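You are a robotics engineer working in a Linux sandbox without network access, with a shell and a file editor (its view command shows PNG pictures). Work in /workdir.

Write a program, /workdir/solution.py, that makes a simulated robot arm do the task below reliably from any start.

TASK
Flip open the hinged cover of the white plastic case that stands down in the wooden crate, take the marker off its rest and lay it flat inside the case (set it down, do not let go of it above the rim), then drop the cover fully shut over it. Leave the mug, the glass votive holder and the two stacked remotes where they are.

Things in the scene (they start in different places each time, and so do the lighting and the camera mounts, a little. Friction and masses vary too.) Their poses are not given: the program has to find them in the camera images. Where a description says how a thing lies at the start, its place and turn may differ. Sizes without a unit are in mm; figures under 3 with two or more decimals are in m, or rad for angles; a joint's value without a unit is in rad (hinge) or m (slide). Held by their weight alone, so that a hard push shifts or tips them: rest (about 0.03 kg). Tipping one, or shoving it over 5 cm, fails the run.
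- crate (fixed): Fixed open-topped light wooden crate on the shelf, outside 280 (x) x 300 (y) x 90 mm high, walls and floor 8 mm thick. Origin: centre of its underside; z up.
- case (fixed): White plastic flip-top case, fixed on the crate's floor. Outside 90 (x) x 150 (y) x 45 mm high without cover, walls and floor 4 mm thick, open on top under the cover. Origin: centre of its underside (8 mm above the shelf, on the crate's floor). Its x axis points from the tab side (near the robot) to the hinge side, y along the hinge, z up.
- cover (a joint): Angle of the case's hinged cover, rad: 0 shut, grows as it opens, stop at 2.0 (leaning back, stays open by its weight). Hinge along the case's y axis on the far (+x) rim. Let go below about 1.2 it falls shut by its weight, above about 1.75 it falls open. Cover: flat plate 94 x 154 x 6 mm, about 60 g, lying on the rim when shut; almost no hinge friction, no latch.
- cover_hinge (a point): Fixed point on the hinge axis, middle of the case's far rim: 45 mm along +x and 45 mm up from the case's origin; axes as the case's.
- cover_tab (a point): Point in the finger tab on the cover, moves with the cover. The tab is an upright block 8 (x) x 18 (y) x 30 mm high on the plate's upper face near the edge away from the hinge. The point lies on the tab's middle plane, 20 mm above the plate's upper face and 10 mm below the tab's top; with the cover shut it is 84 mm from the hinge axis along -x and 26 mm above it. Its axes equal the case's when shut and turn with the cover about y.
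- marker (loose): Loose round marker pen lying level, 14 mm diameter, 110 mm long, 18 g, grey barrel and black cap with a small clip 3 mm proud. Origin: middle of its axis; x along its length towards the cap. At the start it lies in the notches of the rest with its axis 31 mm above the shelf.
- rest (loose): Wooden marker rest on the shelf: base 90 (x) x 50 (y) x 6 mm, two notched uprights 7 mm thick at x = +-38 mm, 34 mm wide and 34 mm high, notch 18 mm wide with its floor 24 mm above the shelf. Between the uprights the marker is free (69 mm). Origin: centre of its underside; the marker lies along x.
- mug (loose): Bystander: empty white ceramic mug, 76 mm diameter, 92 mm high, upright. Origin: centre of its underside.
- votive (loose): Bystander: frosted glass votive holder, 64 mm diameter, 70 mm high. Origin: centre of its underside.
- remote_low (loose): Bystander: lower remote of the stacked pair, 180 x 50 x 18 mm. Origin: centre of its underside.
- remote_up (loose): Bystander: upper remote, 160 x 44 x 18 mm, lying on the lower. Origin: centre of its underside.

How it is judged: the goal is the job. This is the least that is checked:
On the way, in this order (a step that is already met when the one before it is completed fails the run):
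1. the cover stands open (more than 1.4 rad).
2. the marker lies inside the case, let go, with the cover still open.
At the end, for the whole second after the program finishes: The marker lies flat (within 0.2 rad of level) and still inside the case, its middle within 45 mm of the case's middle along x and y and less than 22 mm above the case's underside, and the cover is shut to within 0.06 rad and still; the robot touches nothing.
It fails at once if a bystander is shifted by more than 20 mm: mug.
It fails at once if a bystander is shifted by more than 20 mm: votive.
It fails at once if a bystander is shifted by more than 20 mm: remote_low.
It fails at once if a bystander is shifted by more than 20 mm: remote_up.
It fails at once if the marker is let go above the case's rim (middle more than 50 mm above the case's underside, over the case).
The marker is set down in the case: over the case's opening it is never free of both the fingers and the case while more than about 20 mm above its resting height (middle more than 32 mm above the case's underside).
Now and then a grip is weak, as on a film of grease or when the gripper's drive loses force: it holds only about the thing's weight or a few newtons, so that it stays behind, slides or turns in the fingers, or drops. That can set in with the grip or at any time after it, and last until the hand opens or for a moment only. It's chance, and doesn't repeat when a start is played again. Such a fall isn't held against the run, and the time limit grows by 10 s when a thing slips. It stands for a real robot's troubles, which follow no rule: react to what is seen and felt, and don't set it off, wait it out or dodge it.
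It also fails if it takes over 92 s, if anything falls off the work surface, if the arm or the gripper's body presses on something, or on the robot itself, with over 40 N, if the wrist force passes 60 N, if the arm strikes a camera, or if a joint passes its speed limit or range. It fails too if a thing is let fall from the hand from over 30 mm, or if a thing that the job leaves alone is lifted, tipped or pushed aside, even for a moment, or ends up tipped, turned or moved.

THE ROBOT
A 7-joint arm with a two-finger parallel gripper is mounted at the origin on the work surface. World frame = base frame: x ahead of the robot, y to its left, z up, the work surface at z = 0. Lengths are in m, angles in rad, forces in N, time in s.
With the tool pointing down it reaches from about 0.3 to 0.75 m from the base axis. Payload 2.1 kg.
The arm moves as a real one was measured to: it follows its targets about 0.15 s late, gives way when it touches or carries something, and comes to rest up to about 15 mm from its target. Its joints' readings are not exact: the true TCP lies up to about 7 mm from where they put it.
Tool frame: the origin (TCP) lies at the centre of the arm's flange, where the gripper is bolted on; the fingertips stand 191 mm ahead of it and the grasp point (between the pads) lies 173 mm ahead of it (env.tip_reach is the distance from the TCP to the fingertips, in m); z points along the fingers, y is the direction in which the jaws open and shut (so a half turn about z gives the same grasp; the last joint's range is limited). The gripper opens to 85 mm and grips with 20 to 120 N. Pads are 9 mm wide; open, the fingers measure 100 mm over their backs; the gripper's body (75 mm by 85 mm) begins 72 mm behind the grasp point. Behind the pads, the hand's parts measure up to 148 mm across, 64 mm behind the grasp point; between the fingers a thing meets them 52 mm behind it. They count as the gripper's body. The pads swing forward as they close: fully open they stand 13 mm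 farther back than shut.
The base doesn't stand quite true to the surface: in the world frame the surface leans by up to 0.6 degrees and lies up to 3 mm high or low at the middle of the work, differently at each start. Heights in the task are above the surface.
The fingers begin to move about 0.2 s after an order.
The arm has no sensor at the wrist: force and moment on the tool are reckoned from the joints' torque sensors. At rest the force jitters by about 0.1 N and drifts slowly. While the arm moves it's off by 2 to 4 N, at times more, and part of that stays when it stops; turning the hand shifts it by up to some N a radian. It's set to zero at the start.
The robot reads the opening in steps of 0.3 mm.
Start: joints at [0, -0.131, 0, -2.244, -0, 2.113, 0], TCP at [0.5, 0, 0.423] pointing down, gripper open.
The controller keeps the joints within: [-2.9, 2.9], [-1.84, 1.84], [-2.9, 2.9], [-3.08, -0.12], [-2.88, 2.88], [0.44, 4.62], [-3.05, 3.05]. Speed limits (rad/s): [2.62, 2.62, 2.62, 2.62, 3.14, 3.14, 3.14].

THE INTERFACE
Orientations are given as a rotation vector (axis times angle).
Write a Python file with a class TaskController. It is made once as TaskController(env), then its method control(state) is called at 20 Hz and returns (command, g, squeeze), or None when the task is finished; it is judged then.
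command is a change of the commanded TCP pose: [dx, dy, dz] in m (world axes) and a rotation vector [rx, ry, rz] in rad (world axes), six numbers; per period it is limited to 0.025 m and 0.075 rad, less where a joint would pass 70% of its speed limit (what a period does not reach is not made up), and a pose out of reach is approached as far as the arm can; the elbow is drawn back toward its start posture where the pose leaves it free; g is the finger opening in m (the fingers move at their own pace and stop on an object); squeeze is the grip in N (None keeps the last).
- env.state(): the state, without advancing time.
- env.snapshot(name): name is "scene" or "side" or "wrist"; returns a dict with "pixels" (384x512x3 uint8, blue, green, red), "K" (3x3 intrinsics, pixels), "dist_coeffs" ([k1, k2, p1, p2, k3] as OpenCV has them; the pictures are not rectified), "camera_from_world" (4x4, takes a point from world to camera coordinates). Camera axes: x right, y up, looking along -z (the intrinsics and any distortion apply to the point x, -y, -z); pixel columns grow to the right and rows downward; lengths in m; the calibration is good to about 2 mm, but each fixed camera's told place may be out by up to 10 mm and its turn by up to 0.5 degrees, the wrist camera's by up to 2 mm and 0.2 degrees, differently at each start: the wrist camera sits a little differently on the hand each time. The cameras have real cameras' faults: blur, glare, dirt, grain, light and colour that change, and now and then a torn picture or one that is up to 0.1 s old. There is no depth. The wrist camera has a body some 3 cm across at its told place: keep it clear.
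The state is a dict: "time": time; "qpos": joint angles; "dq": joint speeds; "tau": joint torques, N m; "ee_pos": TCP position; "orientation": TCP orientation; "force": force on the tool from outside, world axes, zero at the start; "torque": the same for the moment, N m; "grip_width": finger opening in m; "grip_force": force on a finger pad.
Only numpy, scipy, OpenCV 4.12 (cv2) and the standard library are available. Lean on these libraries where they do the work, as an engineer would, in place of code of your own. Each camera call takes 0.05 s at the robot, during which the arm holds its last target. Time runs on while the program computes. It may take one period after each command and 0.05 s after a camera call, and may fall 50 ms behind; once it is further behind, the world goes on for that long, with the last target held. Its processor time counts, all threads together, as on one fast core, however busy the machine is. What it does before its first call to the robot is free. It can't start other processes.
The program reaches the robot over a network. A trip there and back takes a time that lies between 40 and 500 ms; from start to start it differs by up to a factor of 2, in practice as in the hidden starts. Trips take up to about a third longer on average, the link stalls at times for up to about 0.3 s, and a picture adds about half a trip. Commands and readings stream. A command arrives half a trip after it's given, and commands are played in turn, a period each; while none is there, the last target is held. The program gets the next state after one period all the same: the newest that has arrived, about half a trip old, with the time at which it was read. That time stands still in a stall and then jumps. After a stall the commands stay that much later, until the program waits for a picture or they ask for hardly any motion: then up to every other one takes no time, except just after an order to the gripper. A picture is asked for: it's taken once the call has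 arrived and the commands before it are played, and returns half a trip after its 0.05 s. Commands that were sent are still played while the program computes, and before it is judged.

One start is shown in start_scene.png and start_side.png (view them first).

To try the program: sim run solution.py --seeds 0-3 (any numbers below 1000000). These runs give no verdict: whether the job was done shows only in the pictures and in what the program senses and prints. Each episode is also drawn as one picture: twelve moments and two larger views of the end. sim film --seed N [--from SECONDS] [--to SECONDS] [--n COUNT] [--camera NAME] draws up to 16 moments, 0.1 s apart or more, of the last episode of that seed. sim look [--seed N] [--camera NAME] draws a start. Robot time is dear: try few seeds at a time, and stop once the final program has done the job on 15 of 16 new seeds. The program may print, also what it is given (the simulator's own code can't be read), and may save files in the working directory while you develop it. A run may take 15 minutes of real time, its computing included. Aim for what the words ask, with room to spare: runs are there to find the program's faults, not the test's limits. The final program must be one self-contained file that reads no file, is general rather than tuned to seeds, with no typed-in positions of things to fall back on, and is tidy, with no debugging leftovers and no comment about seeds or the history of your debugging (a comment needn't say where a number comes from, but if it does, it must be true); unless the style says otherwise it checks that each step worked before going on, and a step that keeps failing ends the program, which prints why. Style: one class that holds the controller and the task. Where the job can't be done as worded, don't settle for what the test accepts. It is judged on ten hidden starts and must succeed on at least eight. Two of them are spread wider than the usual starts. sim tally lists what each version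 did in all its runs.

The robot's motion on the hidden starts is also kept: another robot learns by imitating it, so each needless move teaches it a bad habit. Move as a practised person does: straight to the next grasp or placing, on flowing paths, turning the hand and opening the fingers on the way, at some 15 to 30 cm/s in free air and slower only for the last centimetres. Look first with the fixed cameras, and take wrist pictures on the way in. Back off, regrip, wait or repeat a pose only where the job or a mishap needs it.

View /workdir/start_scene.png

View /workdir/start_side.png

```bash
cd /workdir; ls -la; sim --help; sim run --help; sim look --help; sim film --help; nproc; python3 -V; python3 -c "import numpy, scipy, cv2; print(numpy.__version__, scipy.__version__, cv2.__version__)"
```

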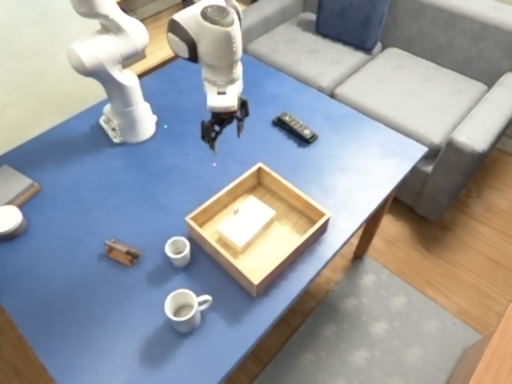

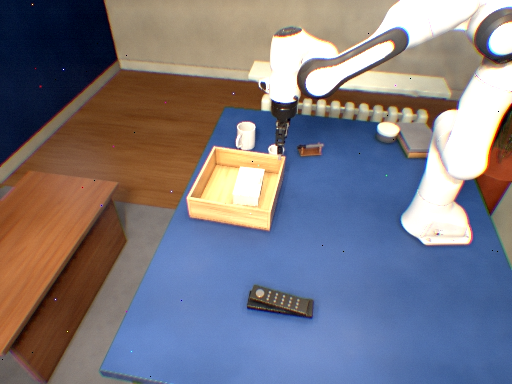

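```text
total 516
drwxr-xr-x  3 agent agent   4096 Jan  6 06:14 .
drwxr-xr-x 23 root  root    4096 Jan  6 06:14 ..
drwxr-xr-x  2 agent agent   4096 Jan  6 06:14 pics
-rw-r--r--  1 agent agent 237604 Jan  1  1970 start_scene.png
-rw-r--r--  1 agent agent 272468 Jan  1  1970 start_side.png
usage: sim [-h] {run,look,film,tally} ...

positional arguments:
  {run,look,film,tally}

options:
  -h, --help            show this help message and exit
usage: sim run [-h] [--seeds SEEDS] [--film] program

positional arguments:
  program

options:
  -h, --help     show this help message and exit
  --seeds SEEDS
  --film
usage: sim look [-h] [--seed SEED] [--camera CAMERA]

options:
  -h, --help       show this help message and exit
  --seed SEED
  --camera CAMERA
usage: sim film [-h] [--seed SEED] [--from START] [--to STOP] [--n N]
                [--camera CAMERA]

options:
  -h, --help       show this help message and exit
  --seed SEED
  --from START
  --to STOP
  --n N
  --camera CAMERA
4
Python 3.13.15
2.3.5 1.16.1 4.12.0
```

```bash
cd /workdir; for s in 0 1 2; do sim look --seed $s; done; sim look --seed 0 --camera wrist; ls -la pics; sim tally
```

```text
picture: /workdir/pics/look_1.png
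picture: /workdir/pics/look_2.png
picture: /workdir/pics/look_3.png
picture: /workdir/pics/look_4.png
total 988
drwxr-xr-x 2 agent agent   4096 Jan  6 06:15 .
drwxr-xr-x 3 agent agent   4096 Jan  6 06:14 ..
-rw-r--r-- 1 agent agent 277344 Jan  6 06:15 look_1.png
-rw-r--r-- 1 agent agent 229168 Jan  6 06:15 look_2.png
-rw-r--r-- 1 agent agent 236588 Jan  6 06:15 look_3.png
-rw-r--r-- 1 agent agent 257154 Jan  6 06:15 look_4.png
no runs yet
```

View /workdir/pics/look_1.png

View /workdir/pics/look_2.png

View /workdir/pics/look_3.png

View /workdir/pics/look_4.png

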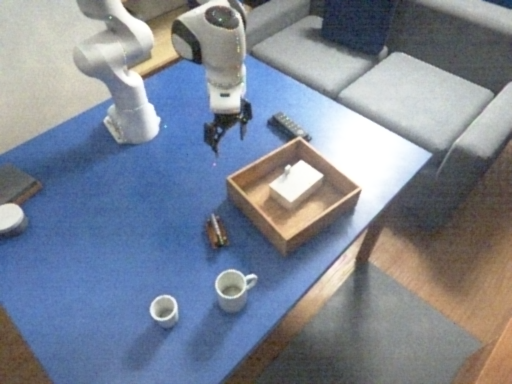

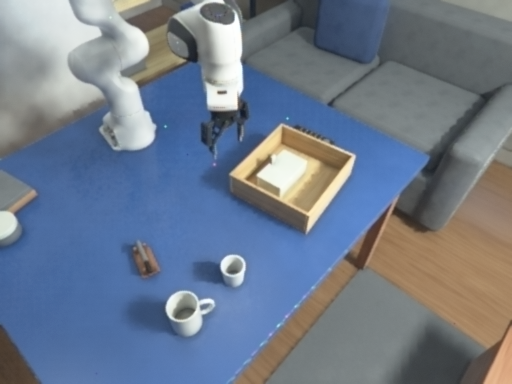

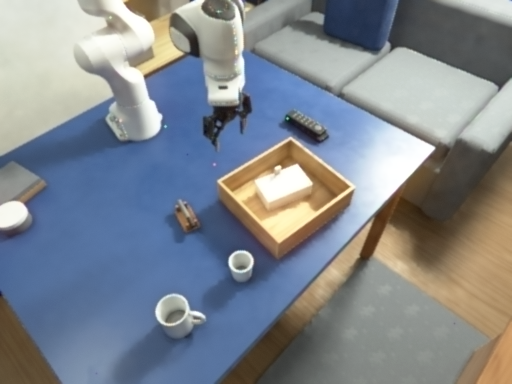

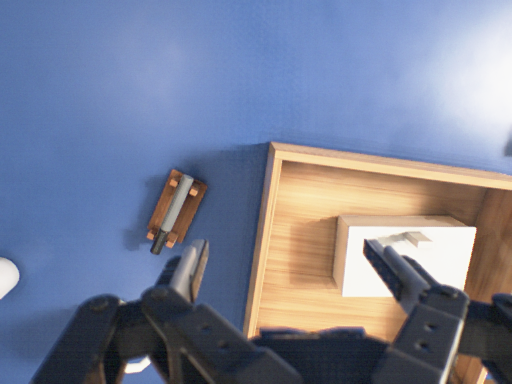

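```bash
mkdir -p /workdir/dev /workdir/data; cd /workdir; cat > dev/probe1.py <<'E'
import numpy as np, pickle, time, os
from scipy.spatial.transform import Rotation as Rot
class TaskController:
    def __init__(s, env):
        s.env=env; s.log=[]; s.shots=[]; s.g=s.run()
        print([a for a in dir(env) if not a.startswith('_')], env.tip_reach)
    def shot(s,n):
        t0=s.env.state()['time']; d=s.env.snapshot(n); st=s.env.state()
        print(n,t0,st['time'],list(d.keys()))
        s.shots.append((n,d,st))
    def mv(s,d,r,n,g,hold=20):
        u=np.linspace(0,1,n+1); w=np.diff(10*u**3-15*u**4+6*u**5)
        for k in w: yield (np.r_[d,r]*k,g,20)
        for k in range(hold): yield (np.zeros(6),g,20)
    def run(s):
        for n in ('scene','side','wrist'): s.shot(n)
        yield from s.mv([0.05,0.1,-0.07],[0,0,0],16,0.085); s.shot('wrist')
        yield from s.mv([-0.05,-0.25,0],[0,0,1.3],24,0.04); s.shot('wrist'); s.shot('scene'); s.shot('side')
        yield from s.mv([0.1,0.15,0.03],[0,0,-1.3],24,0.014); s.shot('wrist'); s.shot('scene'); s.shot('side')
        yield from s.mv([0,0,0],[0,-0.3,0],14,0.0); s.shot('wrist')
        pickle.dump((s.log,s.shots),open('/workdir/data/p1.pkl','wb'))
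    def control(s,st):
        c=next(s.g,None)
        s.log.append((st,c)); return c
E
sim run dev/probe1.py --seeds 0
```

```text
seed 0: ran (11.03 s)
  peaks (forces smoothed over 0.04 s; joint_speed as a share of its limit): {'wrist_N': 2.24, 'joint_speed': 0.7}
  printed:
    ['MotionError', 'snapshot', 'state', 'tip_reach'] 0.1914
    scene 0.0 0.1167 ['pixels', 'K', 'dist_coeffs', 'camera_from_world']
    side 0.1167 0.2667 ['pixels', 'K', 'dist_coeffs', 'camera_from_world']
    wrist 0.2667 0.4417 ['pixels', 'K', 'dist_coeffs', 'camera_from_world']
    wrist 2.2417 2.4417 ['pixels', 'K', 'dist_coeffs', 'camera_from_world']
    wrist 4.6417 4.8167 ['pixels', 'K', 'dist_coeffs', 'camera_from_world']
    scene 4.8167 4.9833 ['pixels', 'K', 'dist_coeffs', 'camera_from_world']
    side 4.9833 5.1417 ['pixels', 'K', 'dist_coeffs', 'camera_from_world']
    wrist 7.325 7.5083 ['pixels', 'K', 'dist_coeffs', 'camera_from_world']
    scene 7.5083 7.6667 ['pixels', 'K', 'dist_coeffs', 'camera_from_world']
    side 7.6667 7.8167 ['pixels', 'K', 'dist_coeffs', 'camera_from_world']
    wrist 9.45 9.6917 ['pixels', 'K', 'dist_coeffs', 'camera_from_world']
seed 0 drawn, picture: /workdir/pics/film_1_0.png
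1 run
```

```bash
cd /workdir; cat > dev/a1.py <<'E'
import pickle, numpy as np, cv2
from scipy.spatial.transform import Rotation as Rot
np.set_printoptions(precision=4,suppress=True,linewidth=170)
log,shots=pickle.load(open('data/p1.pkl','rb'))
ims=[]
for n,d,st in shots:
    T=np.linalg.inv(d['camera_from_world'])
    print(n,np.array(d['K']).ravel()[[0,4,2,5]],d['dist_coeffs'],T[:3,3])
    if n=='wrist':
        H=np.eye(4);H[:3,:3]=Rot.from_rotvec(st['orientation']).as_matrix();H[:3,3]=st['ee_pos']
        print((np.linalg.inv(H)@T)[:3]); ims.append(d['pixels'])
ims.append(shots[5][1]['pixels'])
cv2.imwrite('pics/a.png',np.vstack([np.hstack(ims[:3]),np.hstack(ims[3:6])]))
p=np.array(log[0][0]['ee_pos']);R=Rot.from_rotvec(log[0][0]['orientation'])
print(log[0][0])
for i,(st,c) in enumerate(log):
    if i%3==0: print(round(st['time'],3),p,np.array(st['ee_pos'])-p,(Rot.from_rotvec(st['orientation'])*R.inv()).as_rotvec(),np.round(st['force'],1),round(st['grip_width'],4),st['grip_force'])
    if c is not None: p=p+c[0][:3];R=Rot.from_rotvec(c[0][3:])*R
E
python3 dev/a1.py
```

View /workdir/pics/a.png

View /workdir/pics/film_1_0.png

```text
scene [379.6267 379.6267 251.7667 194.2733] [0.0033 0.     0.     0.     0.    ] [ 1.0459 -0.4924  0.9634]
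side [370.9653 371.0987 257.036  191.5747] [ 0.0087 -0.0566 -0.0003  0.0001  0.0376] [0.4284 0.9354 0.9008]
wrist [314.776 314.296 253.988 188.924] [-0.0539  0.0594 -0.0003  0.0005 -0.0197] [ 0.4257 -0.0171  0.4012]
[[-0.0012 -0.9646 -0.2639 -0.0746]
 [-1.      0.0014 -0.0006  0.0171]
 [ 0.0009  0.2639 -0.9646  0.0212]]
wrist [314.776 314.296 253.988 188.924] [-0.0539  0.0594 -0.0003  0.0005 -0.0197] [0.4758 0.0809 0.3283]
[[-0.0012 -0.9646 -0.2639 -0.0745]
 [-1.      0.0013 -0.0004  0.0171]
 [ 0.0007  0.2639 -0.9646  0.0212]]
wrist [314.776 314.296 253.988 188.924] [-0.0539  0.0594 -0.0003  0.0005 -0.0197] [ 0.4857 -0.2233  0.3297]
[[-0.0013 -0.9646 -0.2638 -0.0745]
 [-1.      0.0015 -0.0006  0.0171]
 [ 0.001   0.2638 -0.9646  0.0212]]
scene [379.6267 379.6267 251.7667 194.2733] [0.0033 0.     0.     0.     0.    ] [ 1.0459 -0.4924  0.9634]
side [370.9653 371.0987 257.036  191.5747] [ 0.0087 -0.0566 -0.0003  0.0001  0.0376] [0.4284 0.9354 0.9008]
wrist [314.776 314.296 253.988 188.924] [-0.0539  0.0594 -0.0003  0.0005 -0.0197] [ 0.5242 -0.0171  0.3572]
[[-0.0013 -0.9646 -0.2639 -0.0746]
 [-1.      0.0015 -0.0005  0.017 ]
 [ 0.0009  0.2639 -0.9646  0.0212]]
scene [379.6267 379.6267 251.7667 194.2733] [0.0033 0.     0.     0.     0.    ] [ 1.0459 -0.4924  0.9634]
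side [370.9653 371.0987 257.036  191.5747] [ 0.0087 -0.0566 -0.0003  0.0001  0.0376] [0.4284 0.9354 0.9008]
wrist [314.776 314.296 253.988 188.924] [-0.0539  0.0594 -0.0003  0.0005 -0.0197] [ 0.5398 -0.0174  0.339 ]
[[-0.0013 -0.9646 -0.2639 -0.0746]
 [-1.      0.0015 -0.0006  0.017 ]
 [ 0.0009  0.2639 -0.9646  0.0212]]
{'time': 0.0, 'qpos': array([-0.    , -0.1301,  0.    , -2.2433, -0.    ,  2.1127,  0.    ]), 'dq': array([-0.0038, -0.0016, -0.0031, -0.0002,  0.0019,  0.0058,  0.0007]), 'tau': array([ -0.1498, -26.442 ,  -0.2935,  23.2348,   0.6878,   2.3918,  -0.136 ]), 'ee_pos': array([0.5002, 0.    , 0.4224]), 'orientation': array([ 3.1416, -0.    , -0.0008]), 'force': array([0., 0., 0.]), 'torque': array([-0.0039, -0.0025, -0.0059]), 'grip_force': 0.0, 'grip_width': 0.08544600000000001}
0.0 [0.5002 0.     0.4224] [0. 0. 0.] [0. 0. 0.] [0. 0. 0.] 0.0854 0.0
0.583 [0.5027 0.0049 0.419 ] [-0.0024 -0.0049  0.0034] [ 0. -0.  0.] [-0.1 -0.2 -0.1] 0.0854 0.0
0.717 [0.514  0.0275 0.4031] [-0.0137 -0.0274  0.0191] [-0.      0.0002  0.0002] [ 0.  -0.4 -0. ] 0.0852 0.0
0.892 [0.531  0.0616 0.3793] [-0.0292 -0.0523  0.0369] [-0.0015  0.0082  0.0155] [-1.  -0.7 -1. ] 0.0849 0.0
1.042 [0.545  0.0896 0.3596] [-0.0363 -0.0572  0.0414] [-0.003   0.004   0.0247] [-2.6 -1.   1. ] 0.0849 0.0
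1.183 [0.5501 0.0998 0.3525] [-0.0285 -0.0325  0.0257] [-0.0004  0.0007  0.0285] [-1.   1.6 -0.5] 0.0849 0.0
1.333 [0.5502 0.1    0.3524] [-0.0132 -0.0048  0.0033] [0.0058 0.0068 0.0276] [-1.4  1.5 -0.7] 0.0849 0.0
1.492 [0.5502 0.1    0.3524] [-0.003   0.001  -0.0058] [0.0085 0.013  0.0238] [-0.2  0.7 -1.6] 0.0849 0.0
1.633 [0.5502 0.1    0.3524] [-0.0006 -0.0001 -0.0037] [0.0092 0.0077 0.0211] [-0.3  0.7 -0.8] 0.0849 0.0
1.792 [0.5502 0.1    0.3524] [-0.0002 -0.0002 -0.0032] [0.0094 0.0065 0.0208] [-0.3  1.8 -2. ] 0.0849 0.0
1.942 [0.5502 0.1    0.3524] [-0.0002 -0.0004 -0.0032] [0.0093 0.0065 0.0204] [ 0.2  2.  -2.2] 0.0849 0.0
2.092 [0.5502 0.1    0.3524] [-0.0001 -0.0008 -0.0032] [0.0092 0.0065 0.0197] [-0.   2.2 -3. ] 0.0849 0.0
2.242 [0.5502 0.1    0.3524] [-0.0001 -0.0009 -0.0033] [0.0089 0.0065 0.0195] [-0.3  2.6 -3.1] 0.0849 0.0
2.592 [0.5494 0.096  0.3524] [ 0.0007  0.0033 -0.0033] [ 0.0081  0.0065 -0.0012] [-0.2  2.5 -3.4] 0.0849 0.0
2.742 [0.545  0.0741 0.3524] [ 0.0051  0.0246 -0.0033] [ 0.0075  0.0069 -0.1158] [-0.7  2.5 -3.5] 0.0815 0.0
2.892 [0.5365 0.0312 0.3524] [ 0.0149  0.0603 -0.0034] [ 0.0052  0.0073 -0.3156] [-0.3  3.2 -0.8] 0.0592 0.0
3.042 [ 0.5252 -0.025   0.3524] [ 0.0251  0.087  -0.0048] [-0.0011  0.0119 -0.4809] [0.1 5.9 0.4] 0.04 0.0
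3.192 [ 0.514  -0.0812  0.3524] [ 0.0284  0.087  -0.0053] [-0.0074  0.0193 -0.5779] [-1.5  1.5 -0.7] 0.04 0.0
3.325 [ 0.5054 -0.1241  0.3524] [ 0.0246  0.0739 -0.0038] [-0.0084  0.023  -0.6125] [-2.2  0.2 -1.2] 0.04 0.0
3.492 [ 0.501  -0.146   0.3524] [ 0.0128  0.0372 -0.0019] [-0.0045  0.0248 -0.4805] [-5.9  0.6 -1.1] 0.04 0.0
3.633 [ 0.5002 -0.15    0.3524] [ 0.0049  0.0094 -0.0016] [-0.0013  0.0251 -0.322 ] [-3.9 -2.6 -1.7] 0.04 0.0
3.792 [ 0.5002 -0.15    0.3524] [ 0.0016 -0.0018 -0.0016] [ 0.0005  0.0252 -0.2132] [-4.8 -1.7 -0.8] 0.04 0.0
3.933 [ 0.5002 -0.15    0.3524] [ 0.0021 -0.0002 -0.0016] [ 0.0009  0.0251 -0.1831] [-6.1 -0.4 -0.6] 0.04 0.0
4.083 [ 0.5002 -0.15    0.3524] [ 0.0025  0.0012 -0.0016] [ 0.0011  0.0251 -0.1749] [-5.8  0.1 -0.5] 0.04 0.0
4.242 [ 0.5002 -0.15    0.3524] [ 0.0026  0.0014 -0.0016] [ 0.0011  0.0251 -0.1729] [-5.3 -0.1 -0.1] 0.04 0.0
4.392 [ 0.5002 -0.15    0.3524] [ 0.0025  0.0013 -0.0016] [ 0.0013  0.0251 -0.1726] [-5.5 -0.2 -1. ] 0.04 0.0
4.542 [ 0.5002 -0.15    0.3524] [ 0.0025  0.0013 -0.0016] [ 0.0015  0.0251 -0.1726] [-5.5 -0.2 -0.8] 0.04 0.0
5.192 [ 0.5003 -0.1499  0.3524] [ 0.0025  0.0011 -0.0017] [ 0.002   0.0251 -0.1717] [-5.9 -0.5 -0.9] 0.04 0.0
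5.342 [ 0.5038 -0.1447  0.3535] [-0.001  -0.0041 -0.0027] [ 0.0026  0.025  -0.1264] [-5.9 -0.5 -0.9] 0.04 0.0
5.492 [ 0.5154 -0.1272  0.357 ] [-0.0124 -0.0206 -0.0062] [0.0045 0.0247 0.0271] [-5.5 -2.  -1. ] 0.029 0.0
5.642 [ 0.5349 -0.098   0.3628] [-0.0288 -0.0414 -0.0113] [0.0059 0.0209 0.2282] [-6.3 -2.8 -2. ] 0.0141 0.0
5.792 [ 0.558  -0.0633  0.3697] [-0.0406 -0.0521 -0.0113] [0.0009 0.0052 0.3708] [-4.5 -1.9 -2.2] 0.0141 0.0
5.942 [ 0.5792 -0.0315  0.3761] [-0.0423 -0.0478 -0.008 ] [-0.0078 -0.0194  0.44  ] [-3.2 -1.8 -1.7] 0.0141 0.0
6.075 [ 0.5938 -0.0097  0.3805] [-0.0371 -0.0371 -0.0065] [-0.0093 -0.0334  0.433 ] [-3.6  1.6 -2.2] 0.0141 0.0
6.233 [ 0.5997 -0.0008  0.3822] [-0.0218 -0.0161 -0.0038] [-0.0034 -0.0354  0.277 ] [-2.8 -0.2 -1.4] 0.0141 0.0
6.392 [0.6002 0.     0.3824] [-0.0081 -0.0005 -0.0019] [ 0.0014 -0.0312  0.1127] [-0.8 -0.5 -0.8] 0.0141 0.0
6.542 [0.6002 0.     0.3824] [-0.0028  0.0023 -0.0021] [ 0.0029 -0.0259  0.0431] [-1.8 -0.  -0.6] 0.0141 0.0
6.692 [0.6002 0.     0.3824] [-0.0023  0.0015 -0.0023] [ 0.0029 -0.0233  0.0252] [-1.6  1.7 -0.8] 0.0141 0.0
6.833 [0.6002 0.     0.3824] [-0.0023  0.0014 -0.0022] [ 0.0029 -0.0229  0.0212] [-2.4  1.9 -1.2] 0.0141 0.0
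6.992 [0.6002 0.     0.3824] [-0.0023  0.0014 -0.0022] [ 0.0029 -0.0228  0.0201] [-2.2  2.1 -1. ] 0.0141 0.0
7.142 [0.6002 0.     0.3824] [-0.0023  0.0014 -0.0022] [ 0.0029 -0.0228  0.02  ] [-2.4  2.1 -0.9] 0.0141 0.0
7.292 [0.6002 0.     0.3824] [-0.0023  0.0014 -0.0022] [ 0.0029 -0.0228  0.0199] [-2.4  2.3 -1.1] 0.0141 0.0
7.917 [0.6002 0.     0.3824] [-0.0023  0.0013 -0.0022] [ 0.0028 -0.0158  0.0198] [-1.8  2.3 -1.2] 0.0141 0.0
8.05 [0.6002 0.     0.3824] [-0.0023  0.0013 -0.0022] [0.0021 0.0511 0.0199] [-1.7  2.3 -1.3] 0.0141 0.0
8.217 [0.6002 0.     0.3824] [-0.0018  0.0012 -0.0018] [0.0009 0.1623 0.0198] [-3.3  1.8 -1.3] 0.0003 0.0
8.367 [0.6002 0.     0.3824] [0.0039 0.001  0.0008] [-0.0005  0.1788  0.0193] [-1.  -0.5 -0.9] 0.0 0.0
8.517 [0.6002 0.     0.3824] [ 0.0074  0.001  -0.0025] [-0.0015  0.0989  0.0188] [-1.8 -0.4 -0.4] 0.0 0.0
8.667 [0.6002 0.     0.3824] [ 0.0074  0.001  -0.0054] [-0.0019  0.0383  0.0186] [-3.1  0.5 -1.3] 0.0 0.0
8.808 [0.6002 0.     0.3824] [ 0.0064  0.001  -0.0042] [-0.0021  0.0243  0.0186] [-1.3  0.8 -1.3] 0.0 0.0
8.967 [0.6002 0.     0.3824] [ 0.0056  0.001  -0.0023] [-0.0022  0.0215  0.0186] [-1.8  0.1 -0.8] 0.0 0.0
9.117 [0.6002 0.     0.3824] [ 0.0053  0.001  -0.0024] [-0.0022  0.022   0.0186] [-2.  -0.5 -1.1] 0.0 0.0
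9.258 [0.6002 0.     0.3824] [ 0.0052  0.001  -0.0026] [-0.0022  0.0221  0.0186] [-2.  -0.2 -0.4] 0.0 0.0
9.408 [0.6002 0.     0.3824] [ 0.0052  0.001  -0.0026] [-0.0022  0.022   0.0186] [-1.7 -0.1 -0.5] 0.0 0.0
```

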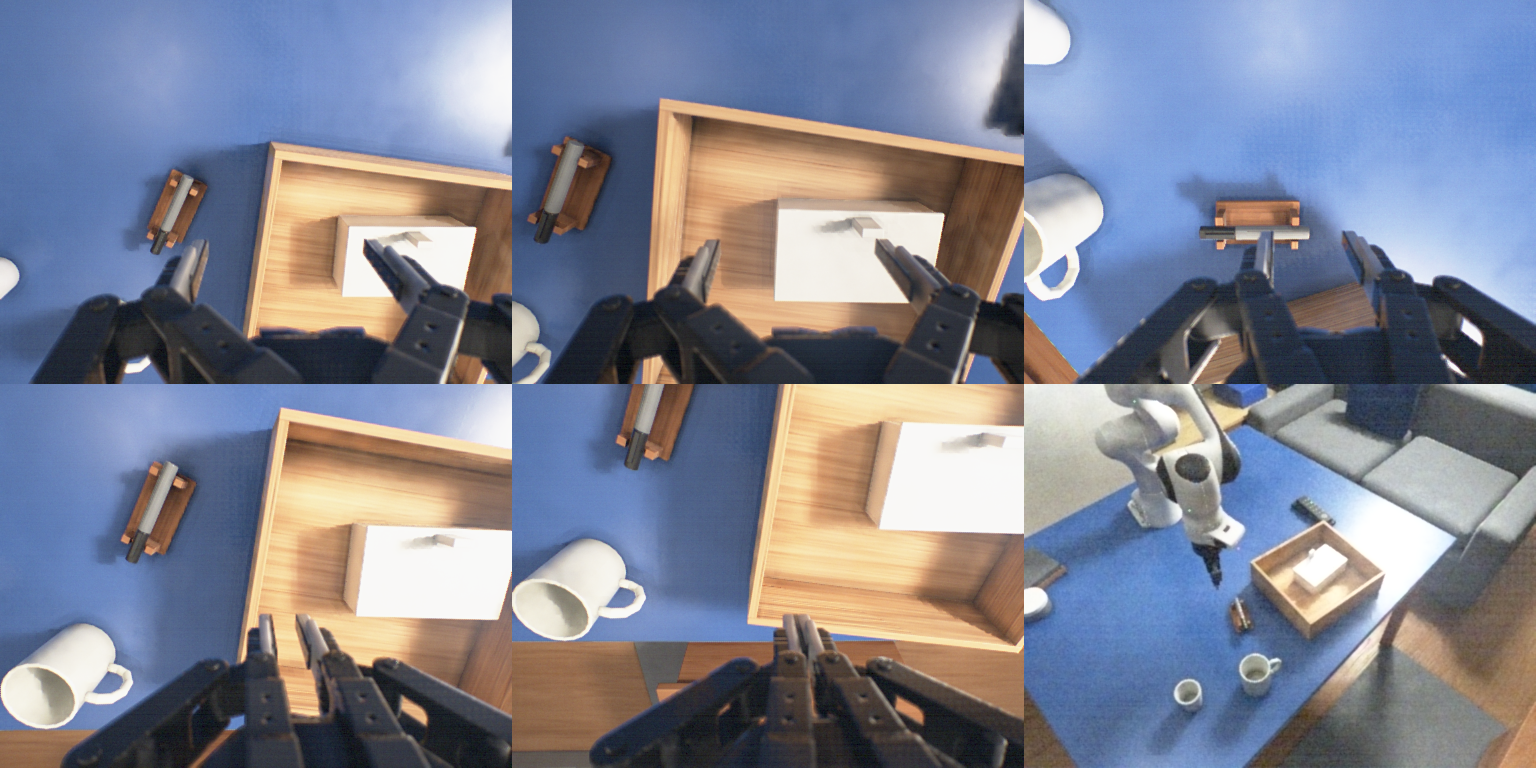

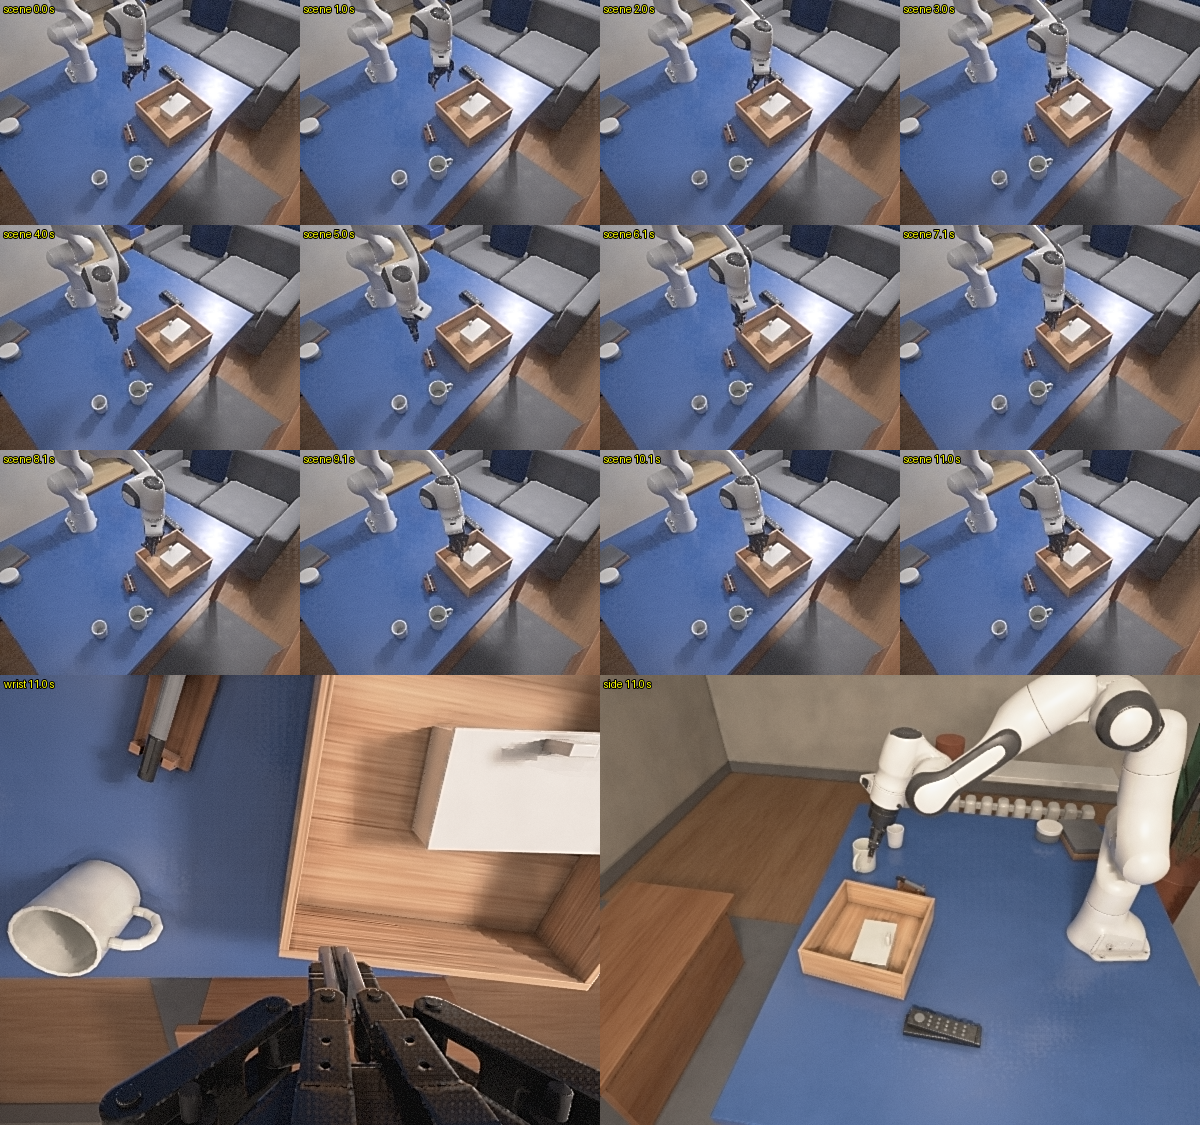

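```bash
cd /workdir; cat > dev/probe2.py <<'E'
import numpy as np, pickle, glob
class TaskController:
    def __init__(s, env): s.env=env
    def control(s,st):
        out={}; ts=[]
        for n in ('scene','side','wrist'):
            out[n]=s.env.snapshot(n); ts.append(s.env.state()['time'])
        key='%08d'%(abs(out['scene']['camera_from_world'][0,3])*1e8%1e8)
        pickle.dump(out,open('/workdir/data/s_%s.pkl'%key,'wb')); print(key,ts)
E
sim run dev/probe2.py --seeds 0-23 | grep -v -e peaks -e printed -e drawn | paste - - | tee data/keys.txt
cat > dev/a2.py <<'E'
import pickle,numpy as np,cv2,re,os
S=[]
for l in open('data/keys.txt'):
    m=re.match(r'seed (\d+):.*?(\d{8}) \[',l)
    if m: os.rename('data/s_%s.pkl'%m[2],'data/start_%s.pkl'%m[1]); S.append(pickle.load(open('data/start_%s.pkl'%m[1],'rb')))
for n in ('scene','side','wrist'):
    ims=[cv2.resize(s[n]['pixels'],None,fx=.75,fy=.75,interpolation=cv2.INTER_AREA) for s in S]
    cv2.imwrite('pics/all_%s.png'%n,np.vstack([np.hstack(ims[i:i+4]) for i in range(0,24,4)]))
E
python3 dev/a2.py
```

View /workdir/pics/all_scene.png

View /workdir/pics/all_side.png

View /workdir/pics/all_wrist.png

```text
seed 0: ran (1.77 s)	    42054545 [0.1167, 0.2667, 0.4417]
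seed 1: ran (1.95 s)	    43575141 [0.1583, 0.3417, 0.6]
seed 2: ran (1.85 s)	    42068583 [0.225, 0.3667, 0.5083]
seed 3: ran (1.77 s)	    41696881 [0.125, 0.2833, 0.4333]
seed 4: ran (1.87 s)	    41374488 [0.1583, 0.3583, 0.5333]
seed 5: ran (1.95 s)	    42903209 [0.1083, 0.475, 0.6167]
seed 6: ran (1.78 s)	    43248989 [0.1333, 0.2917, 0.4417]
seed 7: ran (1.8 s)	    43268916 [0.1333, 0.2917, 0.4583]
seed 8: ran (1.93 s)	    39822583 [0.175, 0.4, 0.5833]
seed 9: ran (1.72 s)	    44541079 [0.1083, 0.25, 0.3833]
seed 10: ran (1.96 s)	    46065218 [0.1583, 0.375, 0.5917]
seed 11: ran (1.99 s)	    39533640 [0.1833, 0.35, 0.6333]
seed 12: ran (1.84 s)	    41323906 [0.125, 0.3083, 0.4833]
seed 13: ran (1.75 s)	    40869208 [0.1083, 0.2667, 0.4167]
seed 14: ran (1.81 s)	    44033572 [0.1333, 0.3083, 0.475]
seed 15: ran (1.83 s)	    44554853 [0.1333, 0.3333, 0.5]
seed 16: ran (1.73 s)	    44761210 [0.1167, 0.25, 0.4083]
seed 17: ran (1.74 s)	    41739527 [0.125, 0.2667, 0.4167]
seed 18: ran (1.77 s)	    41756829 [0.125, 0.2833, 0.4333]
seed 19: ran (1.87 s)	    41327690 [0.25, 0.4083, 0.525]
seed 20: ran (1.79 s)	    46004400 [0.1417, 0.3, 0.4417]
seed 21: ran (1.85 s)	    45360338 [0.1333, 0.325, 0.5167]
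seed 22: ran (1.85 s)	    40868978 [0.125, 0.2917, 0.5167]
seed 23: ran (1.76 s)	    38230733 [0.125, 0.275, 0.4167]
24 run
```

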